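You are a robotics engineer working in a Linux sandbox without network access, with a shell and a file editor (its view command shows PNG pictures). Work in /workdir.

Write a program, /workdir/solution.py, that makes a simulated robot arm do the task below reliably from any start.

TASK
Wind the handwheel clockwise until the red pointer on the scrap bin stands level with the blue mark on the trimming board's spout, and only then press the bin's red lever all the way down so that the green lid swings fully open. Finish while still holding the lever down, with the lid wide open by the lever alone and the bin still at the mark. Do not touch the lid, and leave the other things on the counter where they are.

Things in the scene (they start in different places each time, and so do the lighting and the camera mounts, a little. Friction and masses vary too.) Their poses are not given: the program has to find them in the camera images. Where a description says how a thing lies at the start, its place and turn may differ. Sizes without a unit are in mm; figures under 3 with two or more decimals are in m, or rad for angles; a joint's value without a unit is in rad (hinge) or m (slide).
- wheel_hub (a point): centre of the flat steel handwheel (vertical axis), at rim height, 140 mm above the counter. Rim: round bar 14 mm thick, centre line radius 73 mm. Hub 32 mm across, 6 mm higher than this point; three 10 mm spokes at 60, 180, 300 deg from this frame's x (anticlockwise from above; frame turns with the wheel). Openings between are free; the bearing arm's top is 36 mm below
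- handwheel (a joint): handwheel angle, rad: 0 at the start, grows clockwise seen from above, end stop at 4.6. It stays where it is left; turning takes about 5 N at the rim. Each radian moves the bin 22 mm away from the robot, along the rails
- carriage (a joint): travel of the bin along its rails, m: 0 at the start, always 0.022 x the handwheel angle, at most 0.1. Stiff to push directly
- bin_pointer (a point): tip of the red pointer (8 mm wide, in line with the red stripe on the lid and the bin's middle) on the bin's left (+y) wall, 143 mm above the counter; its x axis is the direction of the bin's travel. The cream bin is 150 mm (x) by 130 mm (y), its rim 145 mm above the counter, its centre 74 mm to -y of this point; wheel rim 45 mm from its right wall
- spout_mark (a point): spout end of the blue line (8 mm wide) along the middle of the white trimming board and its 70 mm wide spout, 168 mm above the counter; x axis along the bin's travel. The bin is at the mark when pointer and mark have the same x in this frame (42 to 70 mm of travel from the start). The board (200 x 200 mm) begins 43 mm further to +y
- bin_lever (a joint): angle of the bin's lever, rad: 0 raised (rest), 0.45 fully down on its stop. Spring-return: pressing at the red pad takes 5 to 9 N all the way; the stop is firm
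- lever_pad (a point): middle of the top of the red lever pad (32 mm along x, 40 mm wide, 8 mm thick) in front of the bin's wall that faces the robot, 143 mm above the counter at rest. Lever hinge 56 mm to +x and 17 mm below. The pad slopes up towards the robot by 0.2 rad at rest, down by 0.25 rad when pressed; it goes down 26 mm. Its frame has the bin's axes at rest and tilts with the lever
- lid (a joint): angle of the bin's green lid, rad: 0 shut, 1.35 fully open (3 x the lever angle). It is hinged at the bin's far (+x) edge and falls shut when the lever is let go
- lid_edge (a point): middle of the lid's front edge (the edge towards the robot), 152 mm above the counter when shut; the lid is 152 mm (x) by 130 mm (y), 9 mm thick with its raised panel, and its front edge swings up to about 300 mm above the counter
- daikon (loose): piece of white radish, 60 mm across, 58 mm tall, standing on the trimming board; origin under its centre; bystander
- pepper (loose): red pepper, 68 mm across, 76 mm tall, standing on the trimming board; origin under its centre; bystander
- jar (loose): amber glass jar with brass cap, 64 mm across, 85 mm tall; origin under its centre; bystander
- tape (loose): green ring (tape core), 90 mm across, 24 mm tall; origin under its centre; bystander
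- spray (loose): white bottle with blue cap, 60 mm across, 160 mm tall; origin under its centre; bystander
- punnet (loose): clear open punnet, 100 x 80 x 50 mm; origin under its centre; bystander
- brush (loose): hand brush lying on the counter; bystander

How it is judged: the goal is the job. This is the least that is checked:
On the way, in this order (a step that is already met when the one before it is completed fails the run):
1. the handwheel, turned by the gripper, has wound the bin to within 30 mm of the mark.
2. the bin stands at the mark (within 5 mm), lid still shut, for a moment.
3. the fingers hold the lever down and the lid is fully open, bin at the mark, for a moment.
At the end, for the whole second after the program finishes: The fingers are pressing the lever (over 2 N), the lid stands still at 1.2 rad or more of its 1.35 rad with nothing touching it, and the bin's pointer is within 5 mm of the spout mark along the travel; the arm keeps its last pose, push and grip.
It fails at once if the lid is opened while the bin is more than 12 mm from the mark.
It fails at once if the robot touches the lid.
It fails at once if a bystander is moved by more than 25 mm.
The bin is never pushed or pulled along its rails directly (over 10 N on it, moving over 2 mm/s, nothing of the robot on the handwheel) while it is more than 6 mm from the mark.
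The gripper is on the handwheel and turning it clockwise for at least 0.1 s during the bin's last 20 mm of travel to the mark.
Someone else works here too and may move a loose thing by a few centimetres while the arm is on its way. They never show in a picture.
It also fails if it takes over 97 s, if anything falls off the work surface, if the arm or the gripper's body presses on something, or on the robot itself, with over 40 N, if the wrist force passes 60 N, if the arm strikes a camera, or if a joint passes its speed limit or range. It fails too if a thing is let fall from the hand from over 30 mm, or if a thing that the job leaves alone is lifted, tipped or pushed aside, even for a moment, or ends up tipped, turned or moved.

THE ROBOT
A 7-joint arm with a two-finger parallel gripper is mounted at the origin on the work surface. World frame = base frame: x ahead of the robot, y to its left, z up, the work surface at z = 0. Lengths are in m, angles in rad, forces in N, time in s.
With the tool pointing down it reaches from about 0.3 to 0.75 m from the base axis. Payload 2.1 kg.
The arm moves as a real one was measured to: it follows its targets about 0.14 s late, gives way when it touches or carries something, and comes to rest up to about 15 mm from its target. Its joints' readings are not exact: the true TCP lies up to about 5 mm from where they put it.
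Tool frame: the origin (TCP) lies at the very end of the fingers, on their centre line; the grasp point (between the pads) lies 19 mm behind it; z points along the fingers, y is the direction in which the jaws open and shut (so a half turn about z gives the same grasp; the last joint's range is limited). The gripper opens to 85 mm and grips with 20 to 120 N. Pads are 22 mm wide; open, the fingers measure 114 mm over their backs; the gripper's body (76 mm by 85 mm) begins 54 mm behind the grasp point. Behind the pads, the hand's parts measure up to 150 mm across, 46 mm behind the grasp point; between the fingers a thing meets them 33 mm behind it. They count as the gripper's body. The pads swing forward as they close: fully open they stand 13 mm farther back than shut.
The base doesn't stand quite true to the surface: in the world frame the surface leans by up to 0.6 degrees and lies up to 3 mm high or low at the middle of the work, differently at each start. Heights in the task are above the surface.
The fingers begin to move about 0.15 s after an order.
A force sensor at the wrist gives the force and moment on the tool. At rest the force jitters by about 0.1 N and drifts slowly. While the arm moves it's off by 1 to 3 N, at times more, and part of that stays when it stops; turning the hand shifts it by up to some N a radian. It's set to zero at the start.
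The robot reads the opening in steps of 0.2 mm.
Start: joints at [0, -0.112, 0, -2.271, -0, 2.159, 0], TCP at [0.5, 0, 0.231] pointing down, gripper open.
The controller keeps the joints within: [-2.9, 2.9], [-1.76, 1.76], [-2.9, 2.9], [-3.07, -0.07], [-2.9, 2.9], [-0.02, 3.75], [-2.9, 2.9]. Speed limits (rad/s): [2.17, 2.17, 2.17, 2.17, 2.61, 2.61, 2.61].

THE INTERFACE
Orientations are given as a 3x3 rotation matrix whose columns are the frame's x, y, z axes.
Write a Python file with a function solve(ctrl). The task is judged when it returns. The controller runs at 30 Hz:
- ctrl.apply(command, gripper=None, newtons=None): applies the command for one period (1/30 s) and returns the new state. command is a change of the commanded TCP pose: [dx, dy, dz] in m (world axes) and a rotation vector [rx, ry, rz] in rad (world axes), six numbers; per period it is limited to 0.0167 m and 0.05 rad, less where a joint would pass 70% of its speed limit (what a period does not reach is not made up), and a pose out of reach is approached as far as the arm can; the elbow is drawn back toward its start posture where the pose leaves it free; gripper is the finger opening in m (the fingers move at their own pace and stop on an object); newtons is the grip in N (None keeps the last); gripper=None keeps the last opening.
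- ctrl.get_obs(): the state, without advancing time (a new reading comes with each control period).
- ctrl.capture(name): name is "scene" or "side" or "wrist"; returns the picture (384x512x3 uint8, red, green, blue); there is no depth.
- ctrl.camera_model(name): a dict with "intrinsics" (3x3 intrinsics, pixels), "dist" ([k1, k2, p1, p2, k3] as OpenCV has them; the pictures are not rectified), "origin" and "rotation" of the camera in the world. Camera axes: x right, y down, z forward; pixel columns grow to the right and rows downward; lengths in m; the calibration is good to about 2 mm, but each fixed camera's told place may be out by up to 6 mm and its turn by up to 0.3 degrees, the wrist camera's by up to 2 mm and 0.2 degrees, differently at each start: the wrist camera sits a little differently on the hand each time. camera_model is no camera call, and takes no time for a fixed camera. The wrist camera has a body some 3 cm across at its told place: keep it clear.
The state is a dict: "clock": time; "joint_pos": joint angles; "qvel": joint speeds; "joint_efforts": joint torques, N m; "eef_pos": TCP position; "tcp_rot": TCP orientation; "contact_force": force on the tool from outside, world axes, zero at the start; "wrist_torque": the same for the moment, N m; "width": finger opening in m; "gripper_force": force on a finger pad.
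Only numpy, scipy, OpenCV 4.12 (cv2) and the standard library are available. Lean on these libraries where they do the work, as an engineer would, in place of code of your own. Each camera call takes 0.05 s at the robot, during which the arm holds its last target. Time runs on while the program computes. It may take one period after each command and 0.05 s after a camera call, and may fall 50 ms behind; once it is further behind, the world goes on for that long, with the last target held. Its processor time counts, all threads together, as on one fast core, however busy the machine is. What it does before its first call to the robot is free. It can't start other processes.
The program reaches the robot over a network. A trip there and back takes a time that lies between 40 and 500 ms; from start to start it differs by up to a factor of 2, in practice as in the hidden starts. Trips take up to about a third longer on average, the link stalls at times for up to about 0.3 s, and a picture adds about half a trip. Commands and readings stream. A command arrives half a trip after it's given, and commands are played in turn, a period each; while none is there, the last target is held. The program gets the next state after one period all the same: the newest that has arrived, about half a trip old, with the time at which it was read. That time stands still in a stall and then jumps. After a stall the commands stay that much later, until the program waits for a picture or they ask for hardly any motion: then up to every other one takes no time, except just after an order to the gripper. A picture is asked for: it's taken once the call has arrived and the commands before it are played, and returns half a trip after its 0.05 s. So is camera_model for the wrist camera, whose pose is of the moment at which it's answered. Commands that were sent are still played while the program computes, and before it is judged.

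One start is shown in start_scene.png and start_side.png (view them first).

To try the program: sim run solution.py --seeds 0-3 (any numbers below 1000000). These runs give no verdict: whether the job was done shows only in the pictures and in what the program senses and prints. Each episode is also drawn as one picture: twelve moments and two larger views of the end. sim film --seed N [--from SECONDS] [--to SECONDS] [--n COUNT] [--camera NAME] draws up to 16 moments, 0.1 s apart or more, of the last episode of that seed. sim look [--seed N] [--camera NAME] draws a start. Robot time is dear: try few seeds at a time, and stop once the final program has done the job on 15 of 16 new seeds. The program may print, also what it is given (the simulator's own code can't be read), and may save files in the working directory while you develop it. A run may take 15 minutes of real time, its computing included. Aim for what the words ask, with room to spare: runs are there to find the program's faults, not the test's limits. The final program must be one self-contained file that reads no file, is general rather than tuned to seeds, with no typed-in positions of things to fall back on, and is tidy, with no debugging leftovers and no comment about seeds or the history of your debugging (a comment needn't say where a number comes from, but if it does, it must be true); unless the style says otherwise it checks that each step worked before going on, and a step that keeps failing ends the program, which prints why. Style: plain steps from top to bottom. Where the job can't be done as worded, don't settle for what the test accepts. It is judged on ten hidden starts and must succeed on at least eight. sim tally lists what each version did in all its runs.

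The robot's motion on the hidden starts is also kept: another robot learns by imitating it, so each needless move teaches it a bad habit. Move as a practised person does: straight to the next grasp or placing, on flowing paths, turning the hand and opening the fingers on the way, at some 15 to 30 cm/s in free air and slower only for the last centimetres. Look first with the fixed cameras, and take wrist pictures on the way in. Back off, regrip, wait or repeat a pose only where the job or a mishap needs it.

View /workdir/start_scene.png

View /workdir/start_side.png

```bash
cd /workdir; ls -la; sim --help; sim run --help; sim look --help; sim film --help; nproc; python3 -V
```

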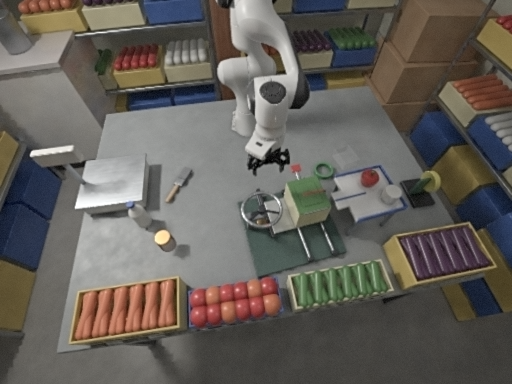

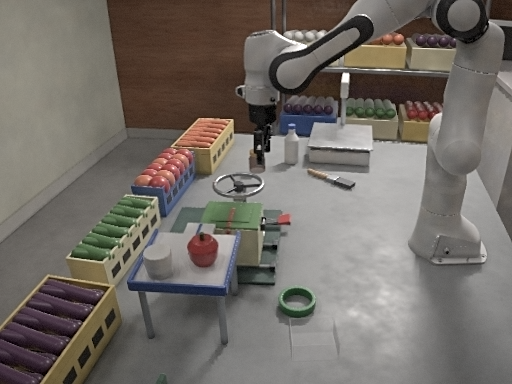

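```text
total 568
drwxr-xr-x  3 agent agent   4096 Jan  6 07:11 .
drwxr-xr-x 23 root  root    4096 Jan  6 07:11 ..
drwxr-xr-x  2 agent agent   4096 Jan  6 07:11 pics
-rw-r--r--  1 agent agent 284734 Jan  1  1970 start_scene.png
-rw-r--r--  1 agent agent 278694 Jan  1  1970 start_side.png
usage: sim [-h] {run,look,film,tally} ...

positional arguments:
  {run,look,film,tally}

options:
  -h, --help            show this help message and exit
usage: sim run [-h] [--seeds SEEDS] [--film] program

positional arguments:
  program

options:
  -h, --help     show this help message and exit
  --seeds SEEDS
  --film
usage: sim look [-h] [--seed SEED] [--camera CAMERA]

options:
  -h, --help       show this help message and exit
  --seed SEED
  --camera CAMERA
usage: sim film [-h] [--seed SEED] [--from START] [--to STOP] [--n N]
                [--camera CAMERA]

options:
  -h, --help       show this help message and exit
  --seed SEED
  --from START
  --to STOP
  --n N
  --camera CAMERA
4
Python 3.13.15
```

```bash
cd /workdir; mkdir -p d; cat > grab.py <<'E'
import numpy as np, cv2, pickle, time
def solve(ctrl):
    o=ctrl.get_obs(); D={'obs':o}
    for n in ['scene','side','wrist']:
        D[n]=(ctrl.capture(n),ctrl.camera_model(n)); print(n,ctrl.get_obs()['clock'])
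    print({k:v[1] for k,v in D.items() if k!='obs'},o)
    pickle.dump(D,open('d/g%d.pkl'%(time.time()*1000),'wb'))
E
sim run grab.py --seeds 0-1; ls d pics; sim look --seed 2 --camera wrist; sim tally
```

```text
seed 0: ran (1.85 s)
  peaks (forces smoothed over 0.04 s; joint_speed as a share of its limit): {'wrist_N': 0.03, 'joint_speed': 0.0}
  printed:
    scene 0.125
    side 0.2667
    wrist 0.525
    {'scene': {'intrinsics': array([[257.3978531 ,   0.        , 257.64930373],
           [  0.        , 257.3978531 , 193.13334908],
           [  0.        ,   0.        ,   1.        ]]), 'dist': array([-0.03911861,  0.        ,  0.        ,  0.        ,  0.        ]), 'origin': array([ 1.03464284, -0.12974821,  1.01933705]), 'rotation': array([[ 0.17433792,  0.84840801, -0.49981011],
           [ 0.98463481, -0.14503276,  0.0972614 ],
           [ 0.01002851, -0.50908678, -0.86065677]])}, 'side': {'intrinsics': array([[440.82374237,   0.        , 259.97050182],
           [  0.        , 440.82374237, 191.33600315],
           [  0.        ,   0.        ,   1.        ]]), 'dist': array([-0.13255405,  0.        ,  0.        ,  0.        ,  0.        ]), 'origin': array([0.27135116, 1.11267096, 0.73743624]), 'rotation': array([[-0.97453496, -0.11810452,  0.190612  ],
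           [-0.22362618,  0.44926165, -0.86495971],
           [ 0.01652099, -0.88555931, -0.46423245]])}, 'wrist': {'intrinsics': array([[301.08184592,   0.        , 250.95766925],
           [  0.        , 301.08184592, 184.50007375],
           [  0.        ,   0.        ,   1.        ]]), 'dist': array([0.02370712, 0.        , 0.        , 0.        , 0.        ]), 'origin': array([0.42308165, 0.00298884, 0.37343774]), 'rotation': array([[-3.32402005e-04,  9.52853004e-01,  3.03432105e-01],
           [ 9.99999674e-01,  9.34784300e-05,  8.01927976e-04],
           [ 7.35755124e-04,  3.03432273e-01, -9.52852724e-01]])}} {'clock': 0.0, 'joint_pos': array([-1.32403563e-06, -1.10716942e-01,  2.79257167e-06, -2.27012964e+00,
           -2.66588334e-07,  2.15913831e+00,  2.66062245e-06]), 'qvel': array([-0.00115587, -0.00088941, -0.00082376, -0.00036028,  0.00049573,
            0.00195113,  0.00041874]), 'joint_efforts': array([-1.54545514e-01, -2.61531442e+01, -2.82914048e-01,  2.25180216e+01,
            5.80338268e-01,  2.47220383e+00, -1.74229233e-02]), 'eef_pos': array([5.00184212e-01, 6.45403551e-07, 2.31171650e-01]), 'tcp_rot': array([[ 9.99999962e-01, -1.06117214e-06, -2.74382054e-04],
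           [-1.06131780e-06, -1.00000000e+00, -5.30716644e-07],
           [-2.74382054e-04,  5.31007830e-07, -9.99999962e-01]]), 'contact_force': array([0., 0., 0.]), 'wrist_torque': array([-0.002831  , -0.0018312 , -0.00425827]), 'gripper_force': 0.0, 'width': 0.085434}
seed 1: ran (1.88 s)
  peaks (forces smoothed over 0.04 s; joint_speed as a share of its limit): {'wrist_N': 0.03, 'joint_speed': 0.0}
  printed:
    scene 0.1333
    side 0.3083
    wrist 0.55
    {'scene': {'intrinsics': array([[257.3978531 ,   0.        , 257.64930373],
           [  0.        , 257.3978531 , 193.13334908],
           [  0.        ,   0.        ,   1.        ]]), 'dist': array([-0.03911861,  0.        ,  0.        ,  0.        ,  0.        ]), 'origin': array([ 1.04533935, -0.14495254,  0.97449776]), 'rotation': array([[ 0.22668176,  0.82411837, -0.51908024],
           [ 0.9739604 , -0.18957971,  0.12434095],
           [ 0.00406458, -0.53374943, -0.84563292]])}, 'side': {'intrinsics': array([[440.82374237,   0.        , 259.97050182],
           [  0.        , 440.82374237, 191.33600315],
           [  0.        ,   0.        ,   1.        ]]), 'dist': array([-0.13255405,  0.        ,  0.        ,  0.        ,  0.        ]), 'origin': array([0.27694836, 1.13149405, 0.74400249]), 'rotation': array([[-0.97952116, -0.08399066,  0.18298599],
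           [-0.20102225,  0.45910571, -0.86533924],
           [-0.0113295 , -0.88440235, -0.46658775]])}, 'wrist': {'intrinsics': array([[301.08184592,   0.        , 250.95766925],
           [  0.        , 301.08184592, 184.50007375],
           [  0.        ,   0.        ,   1.        ]]), 'dist': array([0.02370712, 0.        , 0.        , 0.        , 0.        ]), 'origin': array([0.42308098, 0.00298809, 0.373438  ]), 'rotation': array([[-3.32766699e-04,  9.52852591e-01,  3.03433403e-01],
           [ 9.99999674e-01,  9.38337902e-05,  8.02010651e-04],
           [ 7.35725620e-04,  3.03433571e-01, -9.52852311e-01]])}} {'clock': 0.0, 'joint_pos': array([ 3.08874094e-07, -1.10719056e-01,  4.45476204e-07, -2.27013269e+00,
            2.50785306e-07,  2.15914160e+00, -6.48876205e-07]), 'qvel': array([-0.00093054, -0.00016198,  0.0011148 ,  0.00112139,  0.00077296,
            0.00088547,  0.00046188]), 'joint_efforts': array([-2.66631971e-03, -2.59369257e+01, -1.11210187e-01,  2.25973593e+01,
            5.92958001e-01,  2.49258943e+00, -1.77724130e-02]), 'eef_pos': array([5.00184052e-01, 4.17185987e-07, 2.31171612e-01]), 'tcp_rot': array([[ 9.99999963e-01,  1.26125989e-06, -2.72033700e-04],
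           [ 1.26130324e-06, -1.00000000e+00,  1.59191848e-07],
           [-2.72033699e-04, -1.59534959e-07, -9.99999963e-01]]), 'contact_force': array([0., 0., 0.]), 'wrist_torque': array([ 0.00420211, -0.00961422,  0.00284447]), 'gripper_force': 0.0, 'width': 0.085434}
2 run
d:
g1799219515796.pkl
g1799219515804.pkl

pics:
picture: /workdir/pics/look_1.png
version 1, grab.py: 2 runs, on seeds 0-1; peak wrist force 0 N, highest fall 0 mm, largest shift of a thing to be left alone 0 mm
The program as it stands hasn't run.
```

```bash
cd /workdir; sim run grab.py --seeds 2-7 | grep seed; cat > v.py <<'E'
import pickle,glob,cv2,numpy as np
fs=sorted(glob.glob('d/g*.pkl')); Ds=[pickle.load(open(f,'rb')) for f in fs]
def pr(c,P):
    R=c['rotation'];return cv2.projectPoints(np.array(P,float).reshape(-1,3),cv2.Rodrigues(R.T)[0],-R.T@c['origin'],c['intrinsics'],c['dist'])[0].reshape(-1,2)
if __name__=='__main__':
  for n,w in (('scene',110),('side',130)):
    T=[]
    for D in Ds:
        u,v=pr(D[n][1],[.58,.1,.14])[0]
        T.append(cv2.resize(cv2.getRectSubPix(D[n][0],(2*w,int(1.5*w)),(round(u)+.5,round(v)+.5)),(640,480),interpolation=cv2.INTER_CUBIC))
    cv2.imwrite(f'pics/{n}.png',np.vstack([np.hstack(T[i:i+2]) for i in range(0,8,2)])[...,::-1])
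  T=[D['wrist'][0] for D in Ds]
  cv2.imwrite(f'pics/wrist.png',np.vstack([np.hstack(T[i:i+2]) for i in range(0,8,2)])[...,::-1])
E
python3 v.py
```

View /workdir/pics/scene.png

View /workdir/pics/side.png

View /workdir/pics/wrist.png

```text
seed 2: ran (2.02 s)
seed 3: ran (1.77 s)
seed 4: ran (1.83 s)
seed 5: ran (2.07 s)
seed 6: ran (1.87 s)
seed 7: ran (2.02 s)
```

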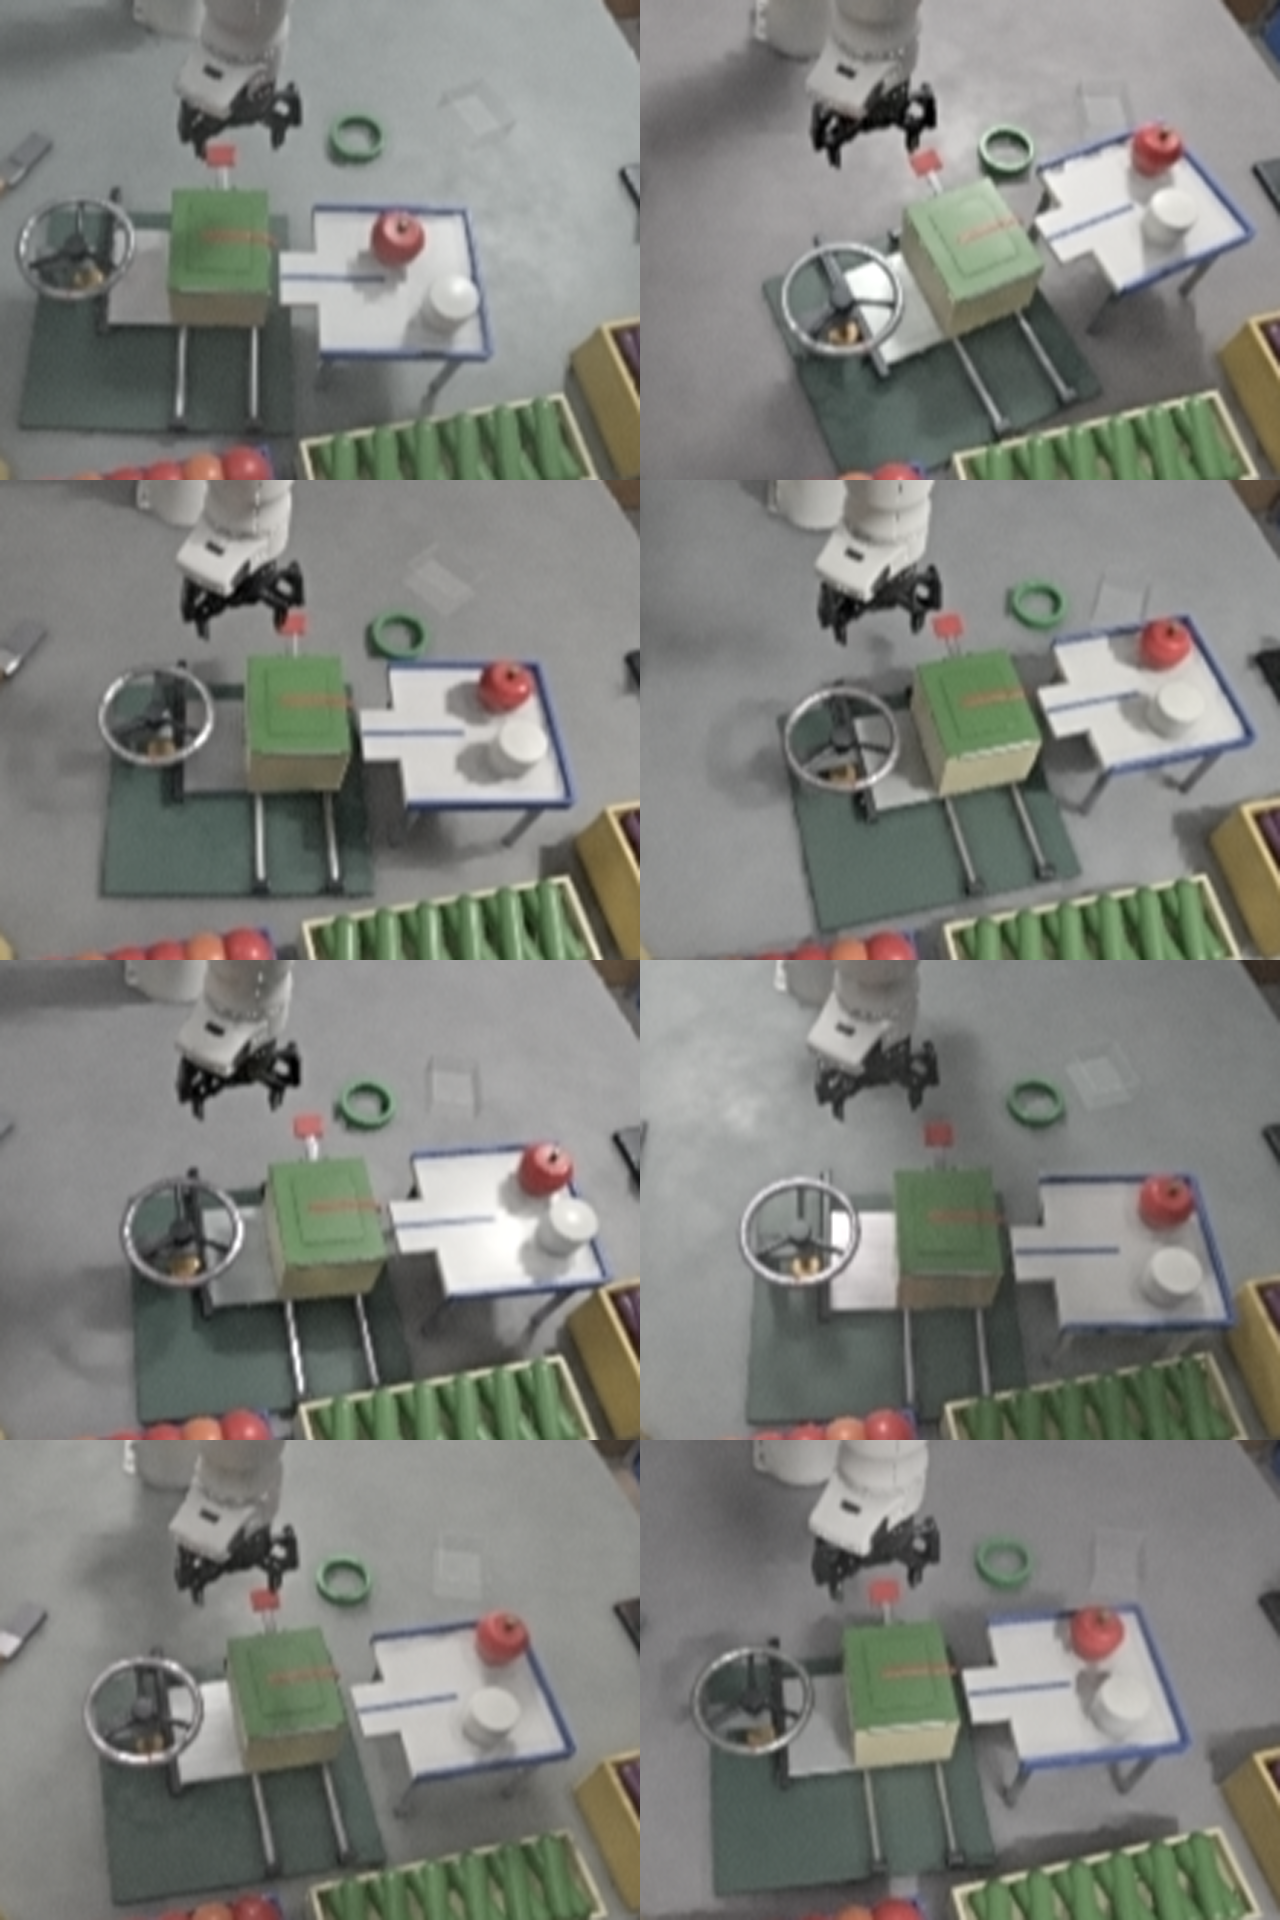

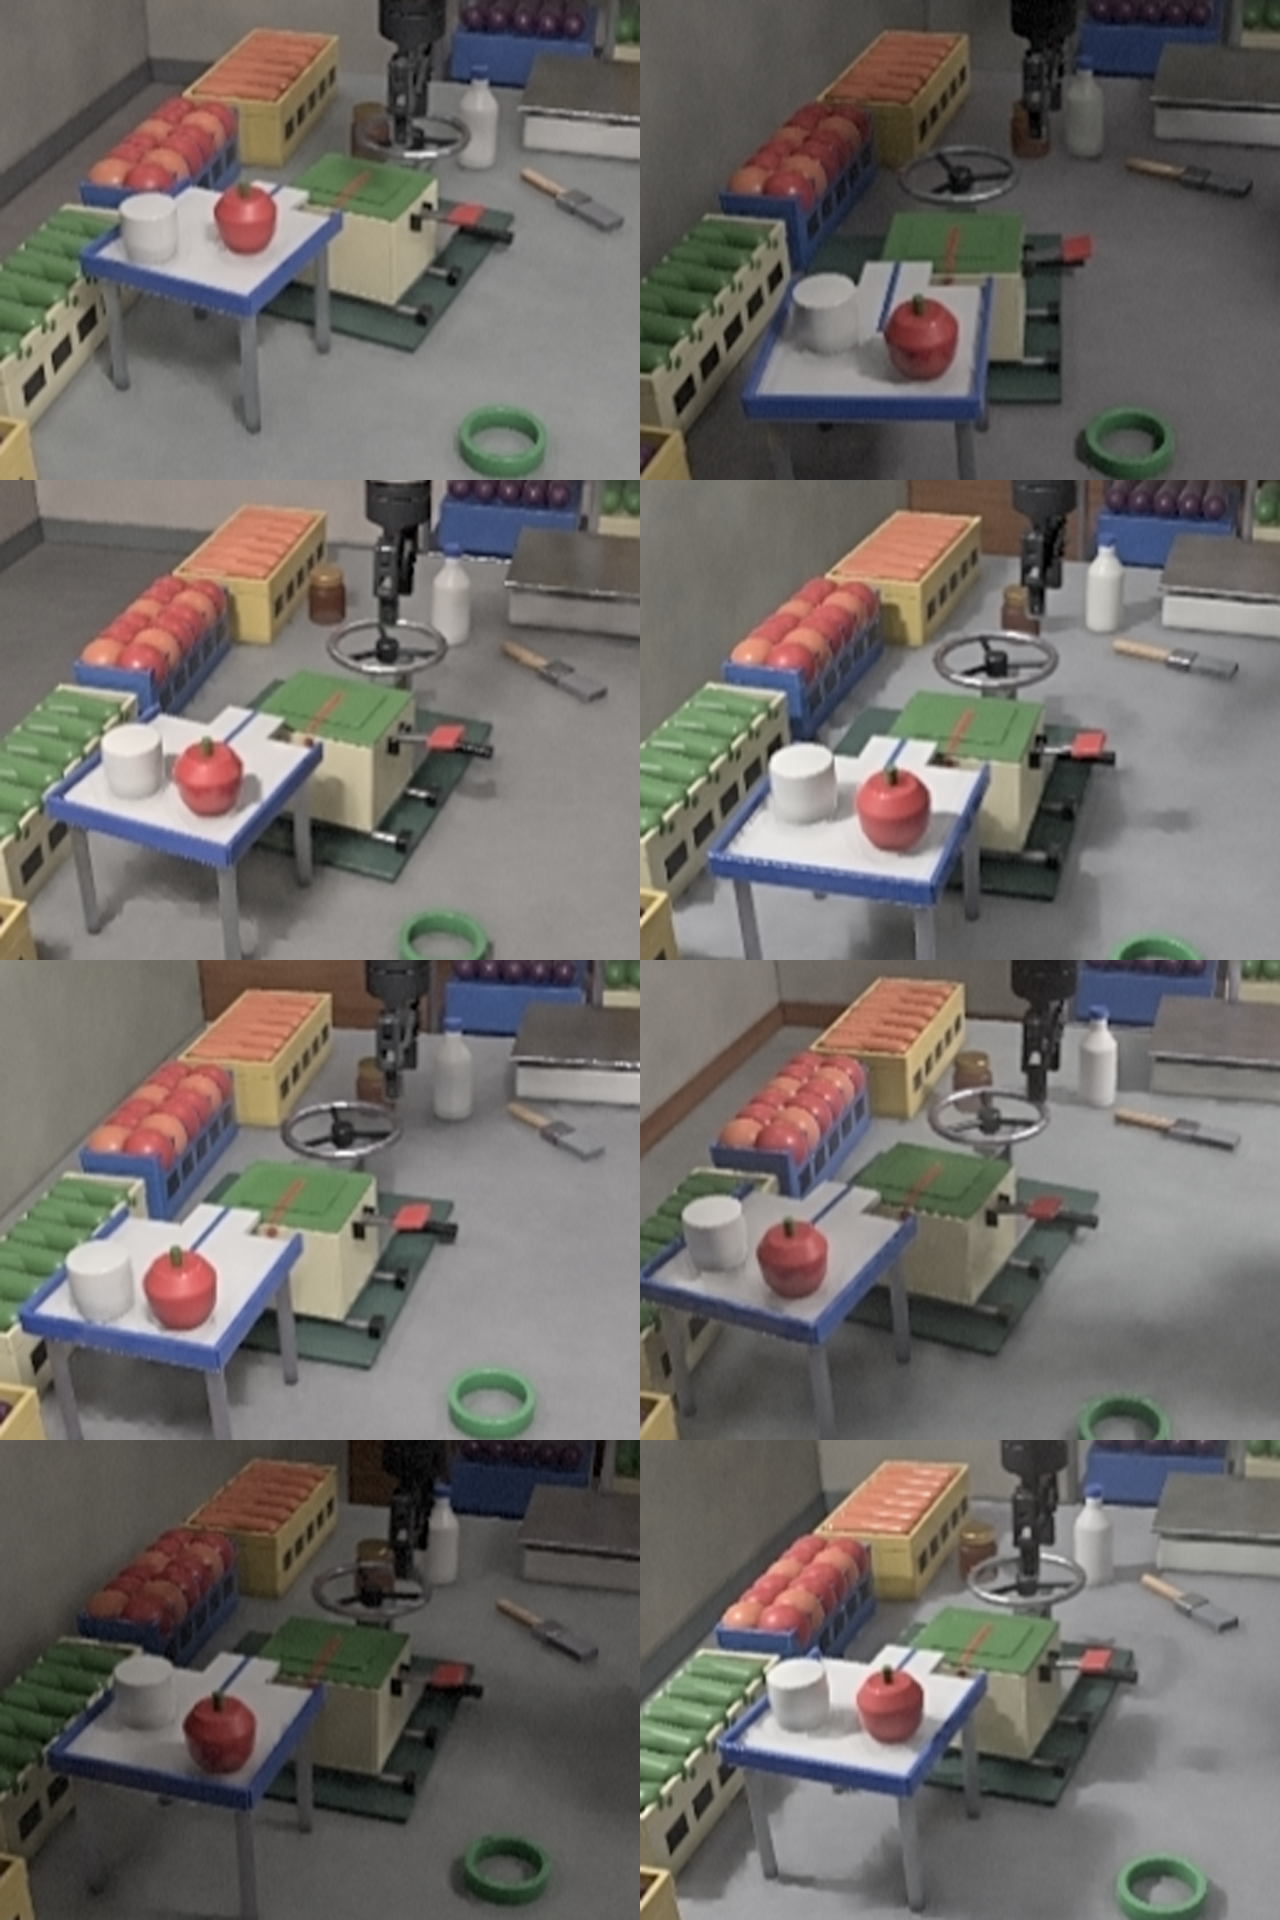

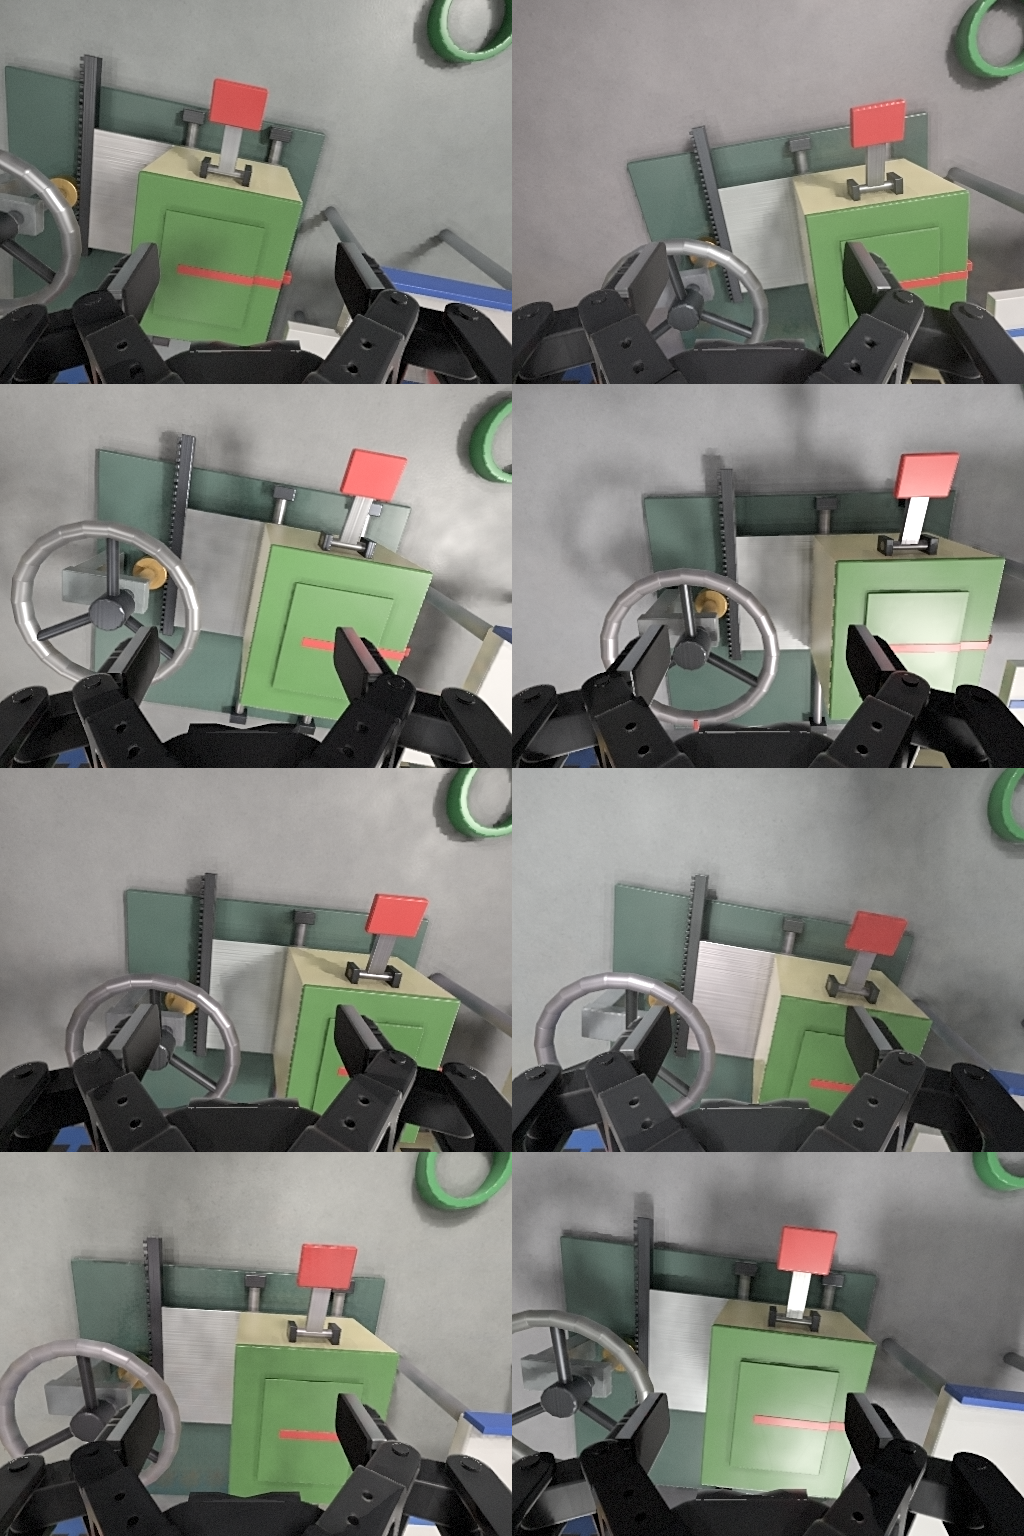

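```bash
cd /workdir; cat > o.py <<'E'
from v import *
def ortho(D,n,z,x0=.33,x1=.78,y0=-.22,y1=.40,s=.001):
    X,Y=np.meshgrid(np.arange(x0,x1,s),np.arange(y0,y1,s),indexing='ij')
    uv=pr(D[n][1],np.stack([X,Y,X*0+z],-1)).reshape(*X.shape,2).astype('f4')
    return cv2.remap(D[n][0],uv[...,0],uv[...,1],cv2.INTER_CUBIC)
if __name__=='__main__':
  cv2.imwrite('pics/o.png',np.vstack([np.hstack([ortho(D,n,.15) for n in('scene','side','wrist')]) for D in Ds[:4]])[...,::-1])
  cv2.imwrite('pics/w.png',cv2.resize(Ds[2]['wrist'][0],None,fx=3,fy=3,interpolation=cv2.INTER_CUBIC)[...,::-1])
E
python3 o.py
```

View /workdir/pics/o.png

View /workdir/pics/w.png

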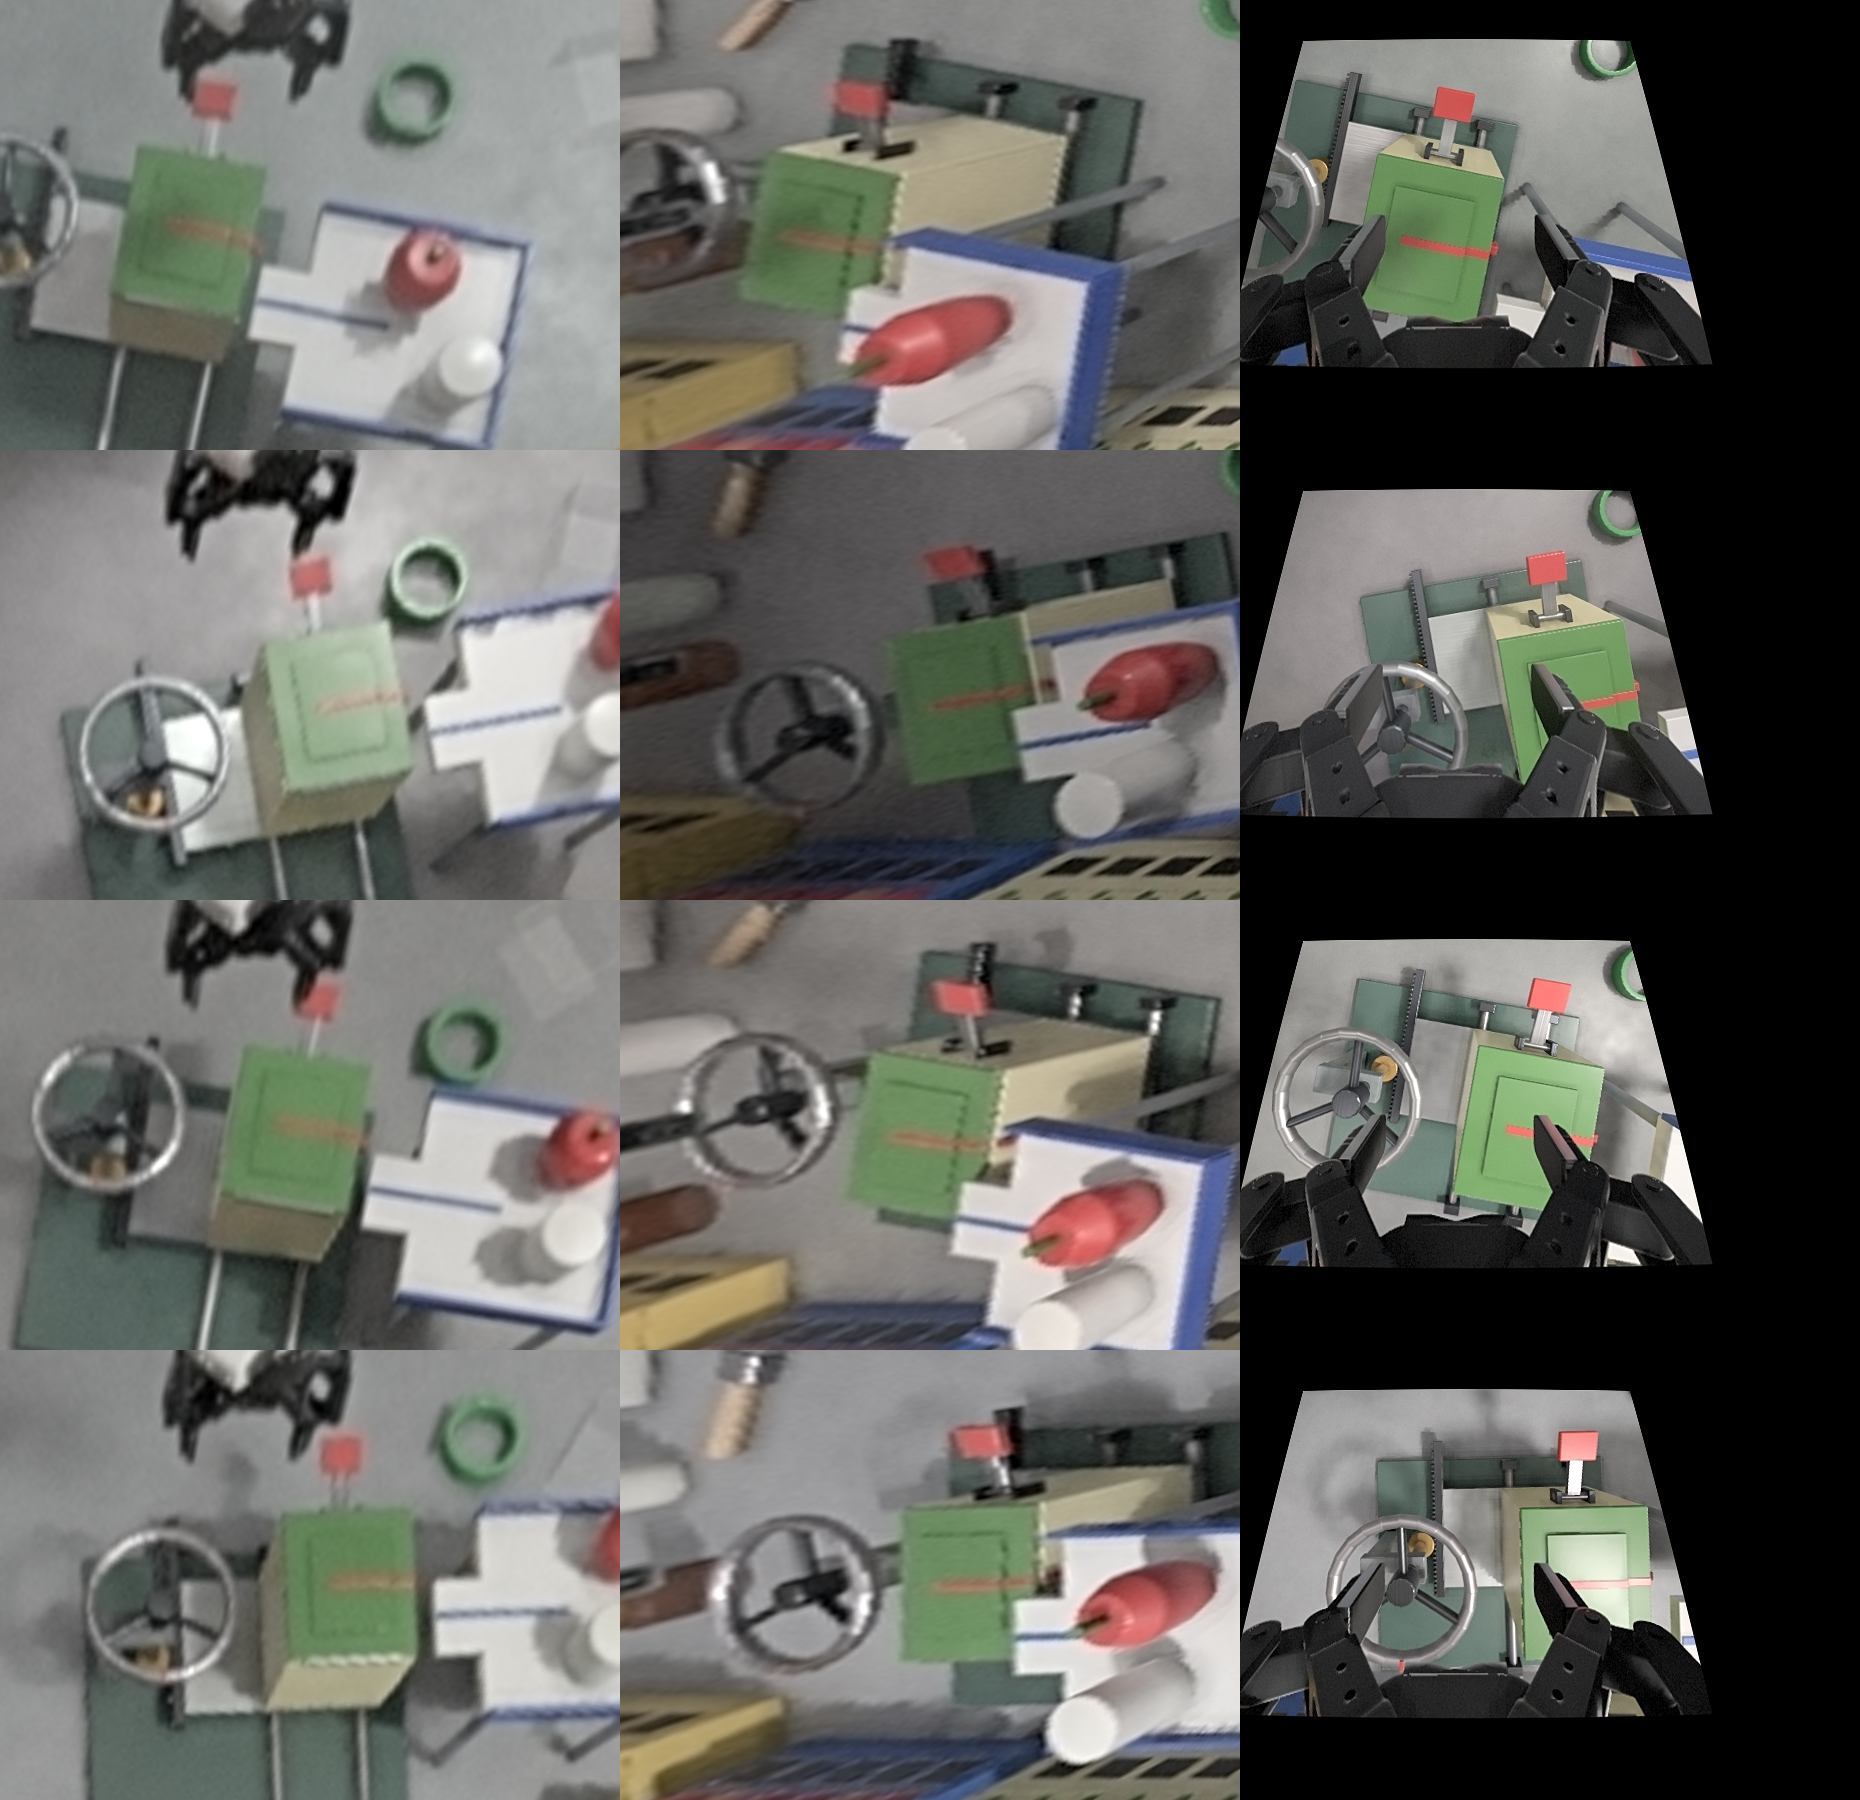

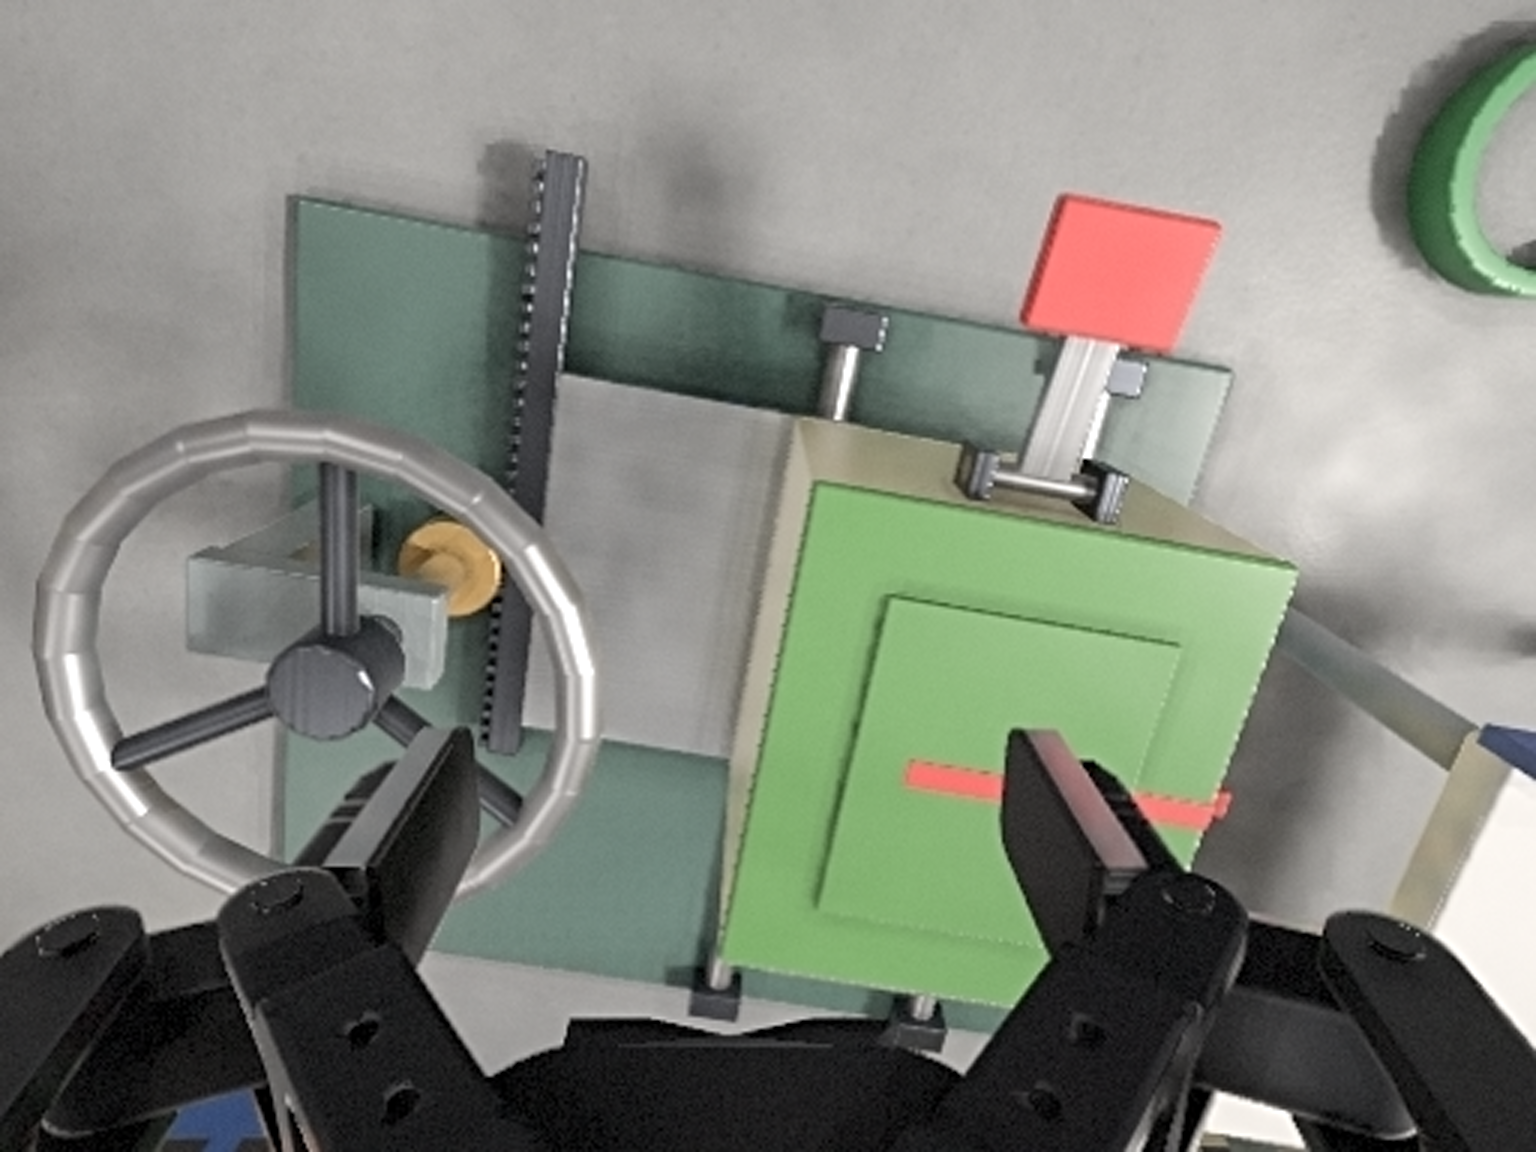

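```bash
cd /workdir; cat > per.py <<'E'
import cv2
import numpy as np
from scipy.ndimage import gaussian_filter1d
from scipy.optimize import least_squares
from scipy.spatial.transform import Rotation

# The rig frame lies on the counter under the bin's centre, x along the bin's travel.
# A rig pose is (x, y, z, yaw) in the world.
UP = np.array([0.0, 0.0, 1.0])
LID_CENTRE, LID_HALF, LID_SLAB = np.array([0.0, 0.0, 0.152]), (0.076, 0.065), 0.006
PAD_CENTRE, PAD_HALF, PAD_SLAB = np.array([-0.140, 0.0, 0.143]), (0.016, 0.020), 0.008
PAD_SLOPE = 0.2
HUB = np.array([0.0, -0.190, 0.140])
RIM_RADIUS, RIM_BAR = 0.073, 0.007
STRIPE_Z, STRIPE_SPAN = 0.155, (-0.005, 0.055)
MARK_Z, MARK_SPAN = 0.168, (0.085, 0.190)
GREEN, RED, BLUE, GREY = (-1, 1, 0), (1, -1, 0), (-1, 0, 1), (1 / 3, 1 / 3, 1 / 3)


class Failure(Exception):
    """A step did not work; the text says why."""


def rot_z(angle):
    return Rotation.from_rotvec([0, 0, angle]).as_matrix()


def to_world(pose, points):
    return np.asarray(points) @ rot_z(pose[3]).T + pose[:3]


def unit(vectors):
    return vectors / np.linalg.norm(vectors, axis=-1, keepdims=True)


class View:
    """A picture together with the camera that took it."""

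    def __init__(self, picture, camera):
        self.picture = picture.astype(np.float32)
        self.matrix, self.dist = camera["intrinsics"], camera["dist"]
        self.origin, self.rotation = camera["origin"], camera["rotation"]

    def eye(self, pose):
        """The camera's place in the rig frame."""
        return (self.origin - pose[:3]) @ rot_z(pose[3])

    def project(self, pose, points):
        local = (to_world(pose, points) - self.origin) @ self.rotation
        pixels, _ = cv2.projectPoints(local.reshape(-1, 3), np.zeros(3), np.zeros(3),
                                      self.matrix, self.dist)
        return pixels.reshape(*local.shape[:-1], 2)

    def sample(self, pose, points):
        """Colours at a 2-d array of rig points; NaN outside the picture."""
        pixels = self.project(pose, points).astype(np.float32)
        return cv2.remap(self.picture, pixels, None, cv2.INTER_LINEAR, borderValue=[np.nan] * 3)

    def top_view(self, corner, cell, size):
        """The level plane through corner seen from above: columns along x, rows along y."""
        plane = np.column_stack([[cell, 0, 0], [0, cell, 0], corner - self.origin])
        maps = cv2.initUndistortRectifyMap(self.matrix, self.dist,
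                                           np.linalg.inv(self.rotation.T @ plane), np.eye(3),
                                           size, cv2.CV_32FC1)
        return cv2.remap(self.picture, *maps, cv2.INTER_LINEAR)


def slab_outline(eye, centre, half, thickness, slope, count):
    """Points and outward normals on the silhouette of a flat box whose top is at centre."""
    axes = Rotation.from_rotvec([0, slope, 0]).as_matrix().T
    points, normals = [], []
    for across, along in ((0, 1), (1, 0)):
        for sign in (-1, 1):
            normal = sign * axes[across]
            middle = centre + normal * half[across]
            if normal @ (eye - middle) > 0:
                middle = middle - thickness * axes[2]
            points.append(middle + np.outer(np.linspace(-0.75, 0.75, count), half[along] * axes[along]))
            normals.append(np.tile(normal, (count, 1)))
    return np.vstack(points), np.vstack(normals)


def rim_outline(eye):
    """Points and outward normals on the inner and outer silhouette of the wheel's rim."""
    angles = np.linspace(0, 2 * np.pi, 48, endpoint=False)
    radial = np.column_stack([np.cos(angles), np.sin(angles), 0 * angles])
    centres = HUB + RIM_RADIUS * radial
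    normals = unit(np.cross(np.cross(UP, radial), eye - centres))
    normals = np.vstack([normals, -normals])
    return np.vstack([centres, centres]) + RIM_BAR * normals, normals


def painted_line(x, span, z):
    """Points and normals on the middle of a line that runs across the travel."""
    points = np.array([[x, y, z] for y in np.linspace(*span, 20)])
    return points, np.tile([1.0, 0.0, 0.0], (len(points), 1))


def trace(view, pose, outline, colour, kind, reach):
    """Search along each normal for an "edge" of a colour, any "contrast" or a coloured "line".

    Returns the points that were found, their normals and how far along them they were seen.
    """
    points, normals = outline
    step = 0.0005
    offsets = np.arange(-reach - 0.008, reach + 0.008 + step / 2, step)
    colours = view.sample(pose, points[:, None] + offsets[:, None] * normals[:, None])
    profiles = colours @ np.array(colour, float)
    pixel = np.linalg.norm(view.eye(pose) - points.mean(0)) / view.matrix[0, 0] / step
    if kind == "line":
        response = gaussian_filter1d(profiles, 4, mode="nearest") - profiles[:, [0, -1]].max(1, keepdims=True)
    else:
        sigma = max(1.5, 0.6 * pixel)
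        response = -2.5 * sigma * gaussian_filter1d(profiles, sigma, order=1, mode="nearest")
        if kind == "contrast":
            response = np.abs(response)
    inside = np.abs(offsets) <= reach + step / 2
    response, offsets = np.nan_to_num(response[:, inside]), offsets[inside]
    best = response.argmax(1)
    rows = np.flatnonzero((best > 0) & (best < len(offsets) - 1) & (response.max(1) > 6))
    before, peak, after = (response[rows, best[rows] + k] for k in (-1, 0, 1))
    found = offsets[best[rows]] + step * (after - before) / (2 * (2 * peak - before - after) + 1e-9)
    return points[rows], normals[rows], found


def fit(view, pose, parts, free, reaches):
    """Move the free components of the rig pose until the parts' outlines lie on the picture.

    Returns the pose and the number of outline points that agree with it.
    """
    pose, free = np.array(pose, float), list(free)
    for reach in reaches:
        traced = [trace(view, pose, *part, reach) for part in parts]
        points, normals, found = (np.concatenate(column) for column in zip(*traced))
        if len(points) < 6:
            return pose, 0
        seen = view.project(pose, points + found[:, None] * normals)
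        tangents = unit(np.cross(normals, np.cross(normals, np.cross(normals, UP))))
        along = unit(view.project(pose, points + 0.001 * tangents) - view.project(pose, points))
        across = along[:, ::-1] * [1, -1]

        def misfit(values):
            pose[free] = values
            return ((view.project(pose, points) - seen) * across).sum(1)

        result = least_squares(misfit, pose[free], loss="cauchy", f_scale=0.6, x_scale=0.01, max_nfev=12)
        errors = misfit(result.x)
    return pose, int((np.abs(errors) < 1.0).sum())


def lid_part(view, pose):
    return slab_outline(view.eye(pose), LID_CENTRE, LID_HALF, LID_SLAB, 0.0, 16), GREEN, "edge"


def pad_part(view, pose):
    return slab_outline(view.eye(pose), PAD_CENTRE, PAD_HALF, PAD_SLAB, PAD_SLOPE, 8), RED, "edge"


def rim_part(view, pose):
    return rim_outline(view.eye(pose)), GREY, "contrast"


def find_bin(view):
    """Rough rig pose: the best match, within the arm's reach, of a green lid behind a red pad."""
    cell, corner = 0.005, np.array([0.15, -0.55, LID_CENTRE[2]])
    red, green, blue = cv2.split(view.top_view(corner, cell, (160, 220)))
    total = red + green + blue + 30
    greenness = np.clip((green - np.maximum(red, blue)) / total / 0.06, 0, 1)
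    redness = np.clip((red - np.maximum(green, blue)) / total / 0.1, 0, 1)
    grid = np.dstack(np.meshgrid(*[np.arange(-34, 35) * cell] * 2))

    def box(local, centre, half, margin):
        inner, outer = ((np.abs(local - centre[:2]) < np.add(half, m)).all(2) for m in (0, margin))
        ring = outer & ~inner
        return (inner / inner.sum() - ring / ring.sum()).astype(np.float32)

    matches = []
    for yaw in np.radians(np.arange(-45, 46, 3)):
        local = grid @ rot_z(yaw)[:2, :2]
        score = (cv2.matchTemplate(greenness, box(local, LID_CENTRE, LID_HALF, 0.015), cv2.TM_CCORR)
                 + 0.4 * cv2.matchTemplate(redness, box(local, PAD_CENTRE, PAD_HALF, 0.01), cv2.TM_CCORR))
        _, top, _, place = cv2.minMaxLoc(score)
        matches.append((top, *(corner[:2] + cell * np.add(place, 34)), 0.0, yaw))
    top, *pose = max(matches)
    return np.array(pose), top
E
cat > t1.py <<'E'
from v import *
from per import *
import time
np.set_printoptions(precision=1,suppress=True,linewidth=200)
S=[1e3,1e3,1e3,57.3]
def rel(a,b): return (b[:2]-a[:2])@rot_z(a[3])[:2,:2]*1e3
for D in Ds:
    V={n:View(*D[n]) for n in('scene','side','wrist')}
    t=time.time();p0,top=find_bin(V['scene']);print('coarse',p0*S,round(top,2),round(time.time()-t,3))
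    for n,v in V.items():
        t=time.time()
        p,k=fit(v,p0,[lid_part(v,p0)],[0,1,3],[.016,.008,.005]); t=time.time()-t
        pp,kp=fit(v,p,[pad_part(v,p)],[0,1],[.012,.005])
        ph,kh=fit(v,p,[rim_part(v,p)],[0,1],[.007,.005,.004])
        s=trace(v,p,painted_line(0,STRIPE_SPAN,STRIPE_Z),RED,'line',.008)[2]
        m=trace(v,p,painted_line(.056,MARK_SPAN,MARK_Z),BLUE,'line',.022)[2]
        print(f'  {n:6}',p*S,k,'pad',rel(p,pp),kp,'hub',rel(p,ph),kh,'stripe %.1f %d'%(np.median(s)*1e3,len(s)),'mark %.1f %d'%(56+np.median(m)*1e3,len(m)),round(t,3))
E
python3 t1.py 2>&1 | grep -v -i warn
```

```text
  return _methods._mean(a, axis=axis, dtype=dtype,
  ret = ret.dtype.type(ret / rcount)
coarse [565. -30.   0.  -9.] 0.79 0.044
  scene  [559.1 -30.4   0.  -10.3] 41 pad [-0.3  1.5] 32 hub [ 6.4 -3.9] 70 stripe 1.1 20 mark 67.5 20 0.017
  side   [568.2 -28.5   0.  -10.2] 23 pad [0.8 6. ] 29 hub [4.4 7.7] 55 stripe -3.3 20 mark 61.0 4 0.015
  wrist  [571.1 -34.8   0.  -11.9] 37 pad [ 1.2 -0.6] 24 hub [0.9 5.7] 12 stripe -0.5 20 mark nan 0 0.016
coarse [595. 115.   0.  12.] 0.61 0.035
  scene  [584.7 118.9   0.   10.4] 33 pad [ 3.3 -0.3] 32 hub [ 6.7 -1.3] 68 stripe 1.1 20 mark 51.4 20 0.014
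  side   [ 708.9 -509.4    0.     8.4] 0 pad [0. 0.] 0 hub [-1.3  9.4] 10 stripe nan 0 mark nan 0 0.008
  wrist  [585.  114.3   0.    9.9] 32 pad [1.5 1.1] 16 hub [-2.7  2.2] 15 stripe -2.4 17 mark 47.7 2 0.012
coarse [560.  75.   0.  -9.] 0.8 0.039
  scene  [556.6  77.1   0.   -8.8] 60 pad [3.8 1.3] 22 hub [9.1 1. ] 81 stripe 1.9 20 mark 60.2 20 0.014
  side   [567.5  78.1   0.   -9.9] 27 pad [1.5 1.8] 32 hub [-2.  -3.6] 42 stripe -3.0 20 mark 56.8 11 0.013
  wrist  [561.5  69.6   0.   -9.9] 32 pad [2.4 0.9] 16 hub [ 4.4 -0.8] 15 stripe -2.7 13 mark nan 0 0.012
coarse [565. 130.   0.   3.] 0.83 0.038
  scene  [559.  130.6   0.    2.7] 45 pad [8.3 0.6] 32 hub [ 2.5 -3.1] 59 stripe 5.1 20 mark 50.0 20 0.016
  side   [563.8 125.1   0.    1.5] 26 pad [1.2 3.6] 32 hub [-3.6 -6.9] 48 stripe -1.2 20 mark 44.3 14 0.013
  wrist  [563.4 123.1   0.    1.5] 28 pad [3.9 4.4] 16 hub [-1.3 -0.5] 16 stripe -2.3 20 mark 43.2 1 0.013
coarse [610. 105.   0.  -3.] 0.85 0.035
  scene  [603.8 104.9   0.   -4.8] 56 pad [0.4 0.3] 32 hub [ 6.6 -1. ] 68 stripe 0.1 20 mark 42.6 20 0.015
  side   [606.  104.8   0.   -5. ] 28 pad [1.2 3.2] 32 hub [ 4.8 -5.5] 44 stripe -2.0 20 mark 43.0 15 0.013
  wrist  [604.6 103.6   0.   -5.8] 29 pad [1.8 0.2] 16 hub [ 0.5 -0.8] 18 stripe nan 0 mark nan 0 0.014
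coarse [615.  75.   0.  -9.] 0.81 0.037
  scene  [608.7  73.7   0.   -7.8] 20 pad [-0.1  4.6] 32 hub [ 1.  -0.1] 69 stripe 1.8 20 mark 64.5 20 0.013
  side   [653.2 299.2   0.   -9.6] 0 pad [0. 0.] 0 hub [-7.2 -2.4] 18 stripe nan 0 mark nan 0 0.006
  wrist  [618.   68.9   0.  -10.1] 27 pad [3.2 0.1] 16 hub [-0.7 -4.4] 13 stripe -1.8 7 mark nan 0 0.012
coarse [585.  50.   0.  -3.] 0.82 0.037
  scene  [576.1  55.8   0.   -2.5] 27 pad [1.6 0.4] 24 hub [ 7.7 -3.2] 68 stripe 3.1 20 mark 72.8 20 0.013
  side   [573.9 -82.5   0.   -4. ] 0 pad [0. 0.] 0 hub [-5.5 -1.9] 32 stripe nan 0 mark nan 0 0.007
  wrist  [580.8  51.1   0.   -3.3] 33 pad [2.1 0.2] 18 hub [ 9.5 -0.7] 48 stripe -0.5 11 mark 71.2 4 0.012
coarse [560.  25.   0.  -6.] 0.8 0.035
  scene  [560.4  26.    0.   -6.2] 58 pad [ 2.4 -0.5] 32 hub [-2.2 -1.7] 56 stripe 1.7 20 mark 51.5 20 0.011
  side   [572.2  16.3   0.   -5.6] 24 pad [0.5 0.9] 26 hub [ 9.7 -8. ] 51 stripe -1.6 20 mark 51.4 7 0.013
  wrist  [568.2  19.3   0.   -7. ] 37 pad [ 2.6 -1.1] 24 hub [-4.8  2.8] 11 stripe -0.9 19 mark nan 0 0.014
```

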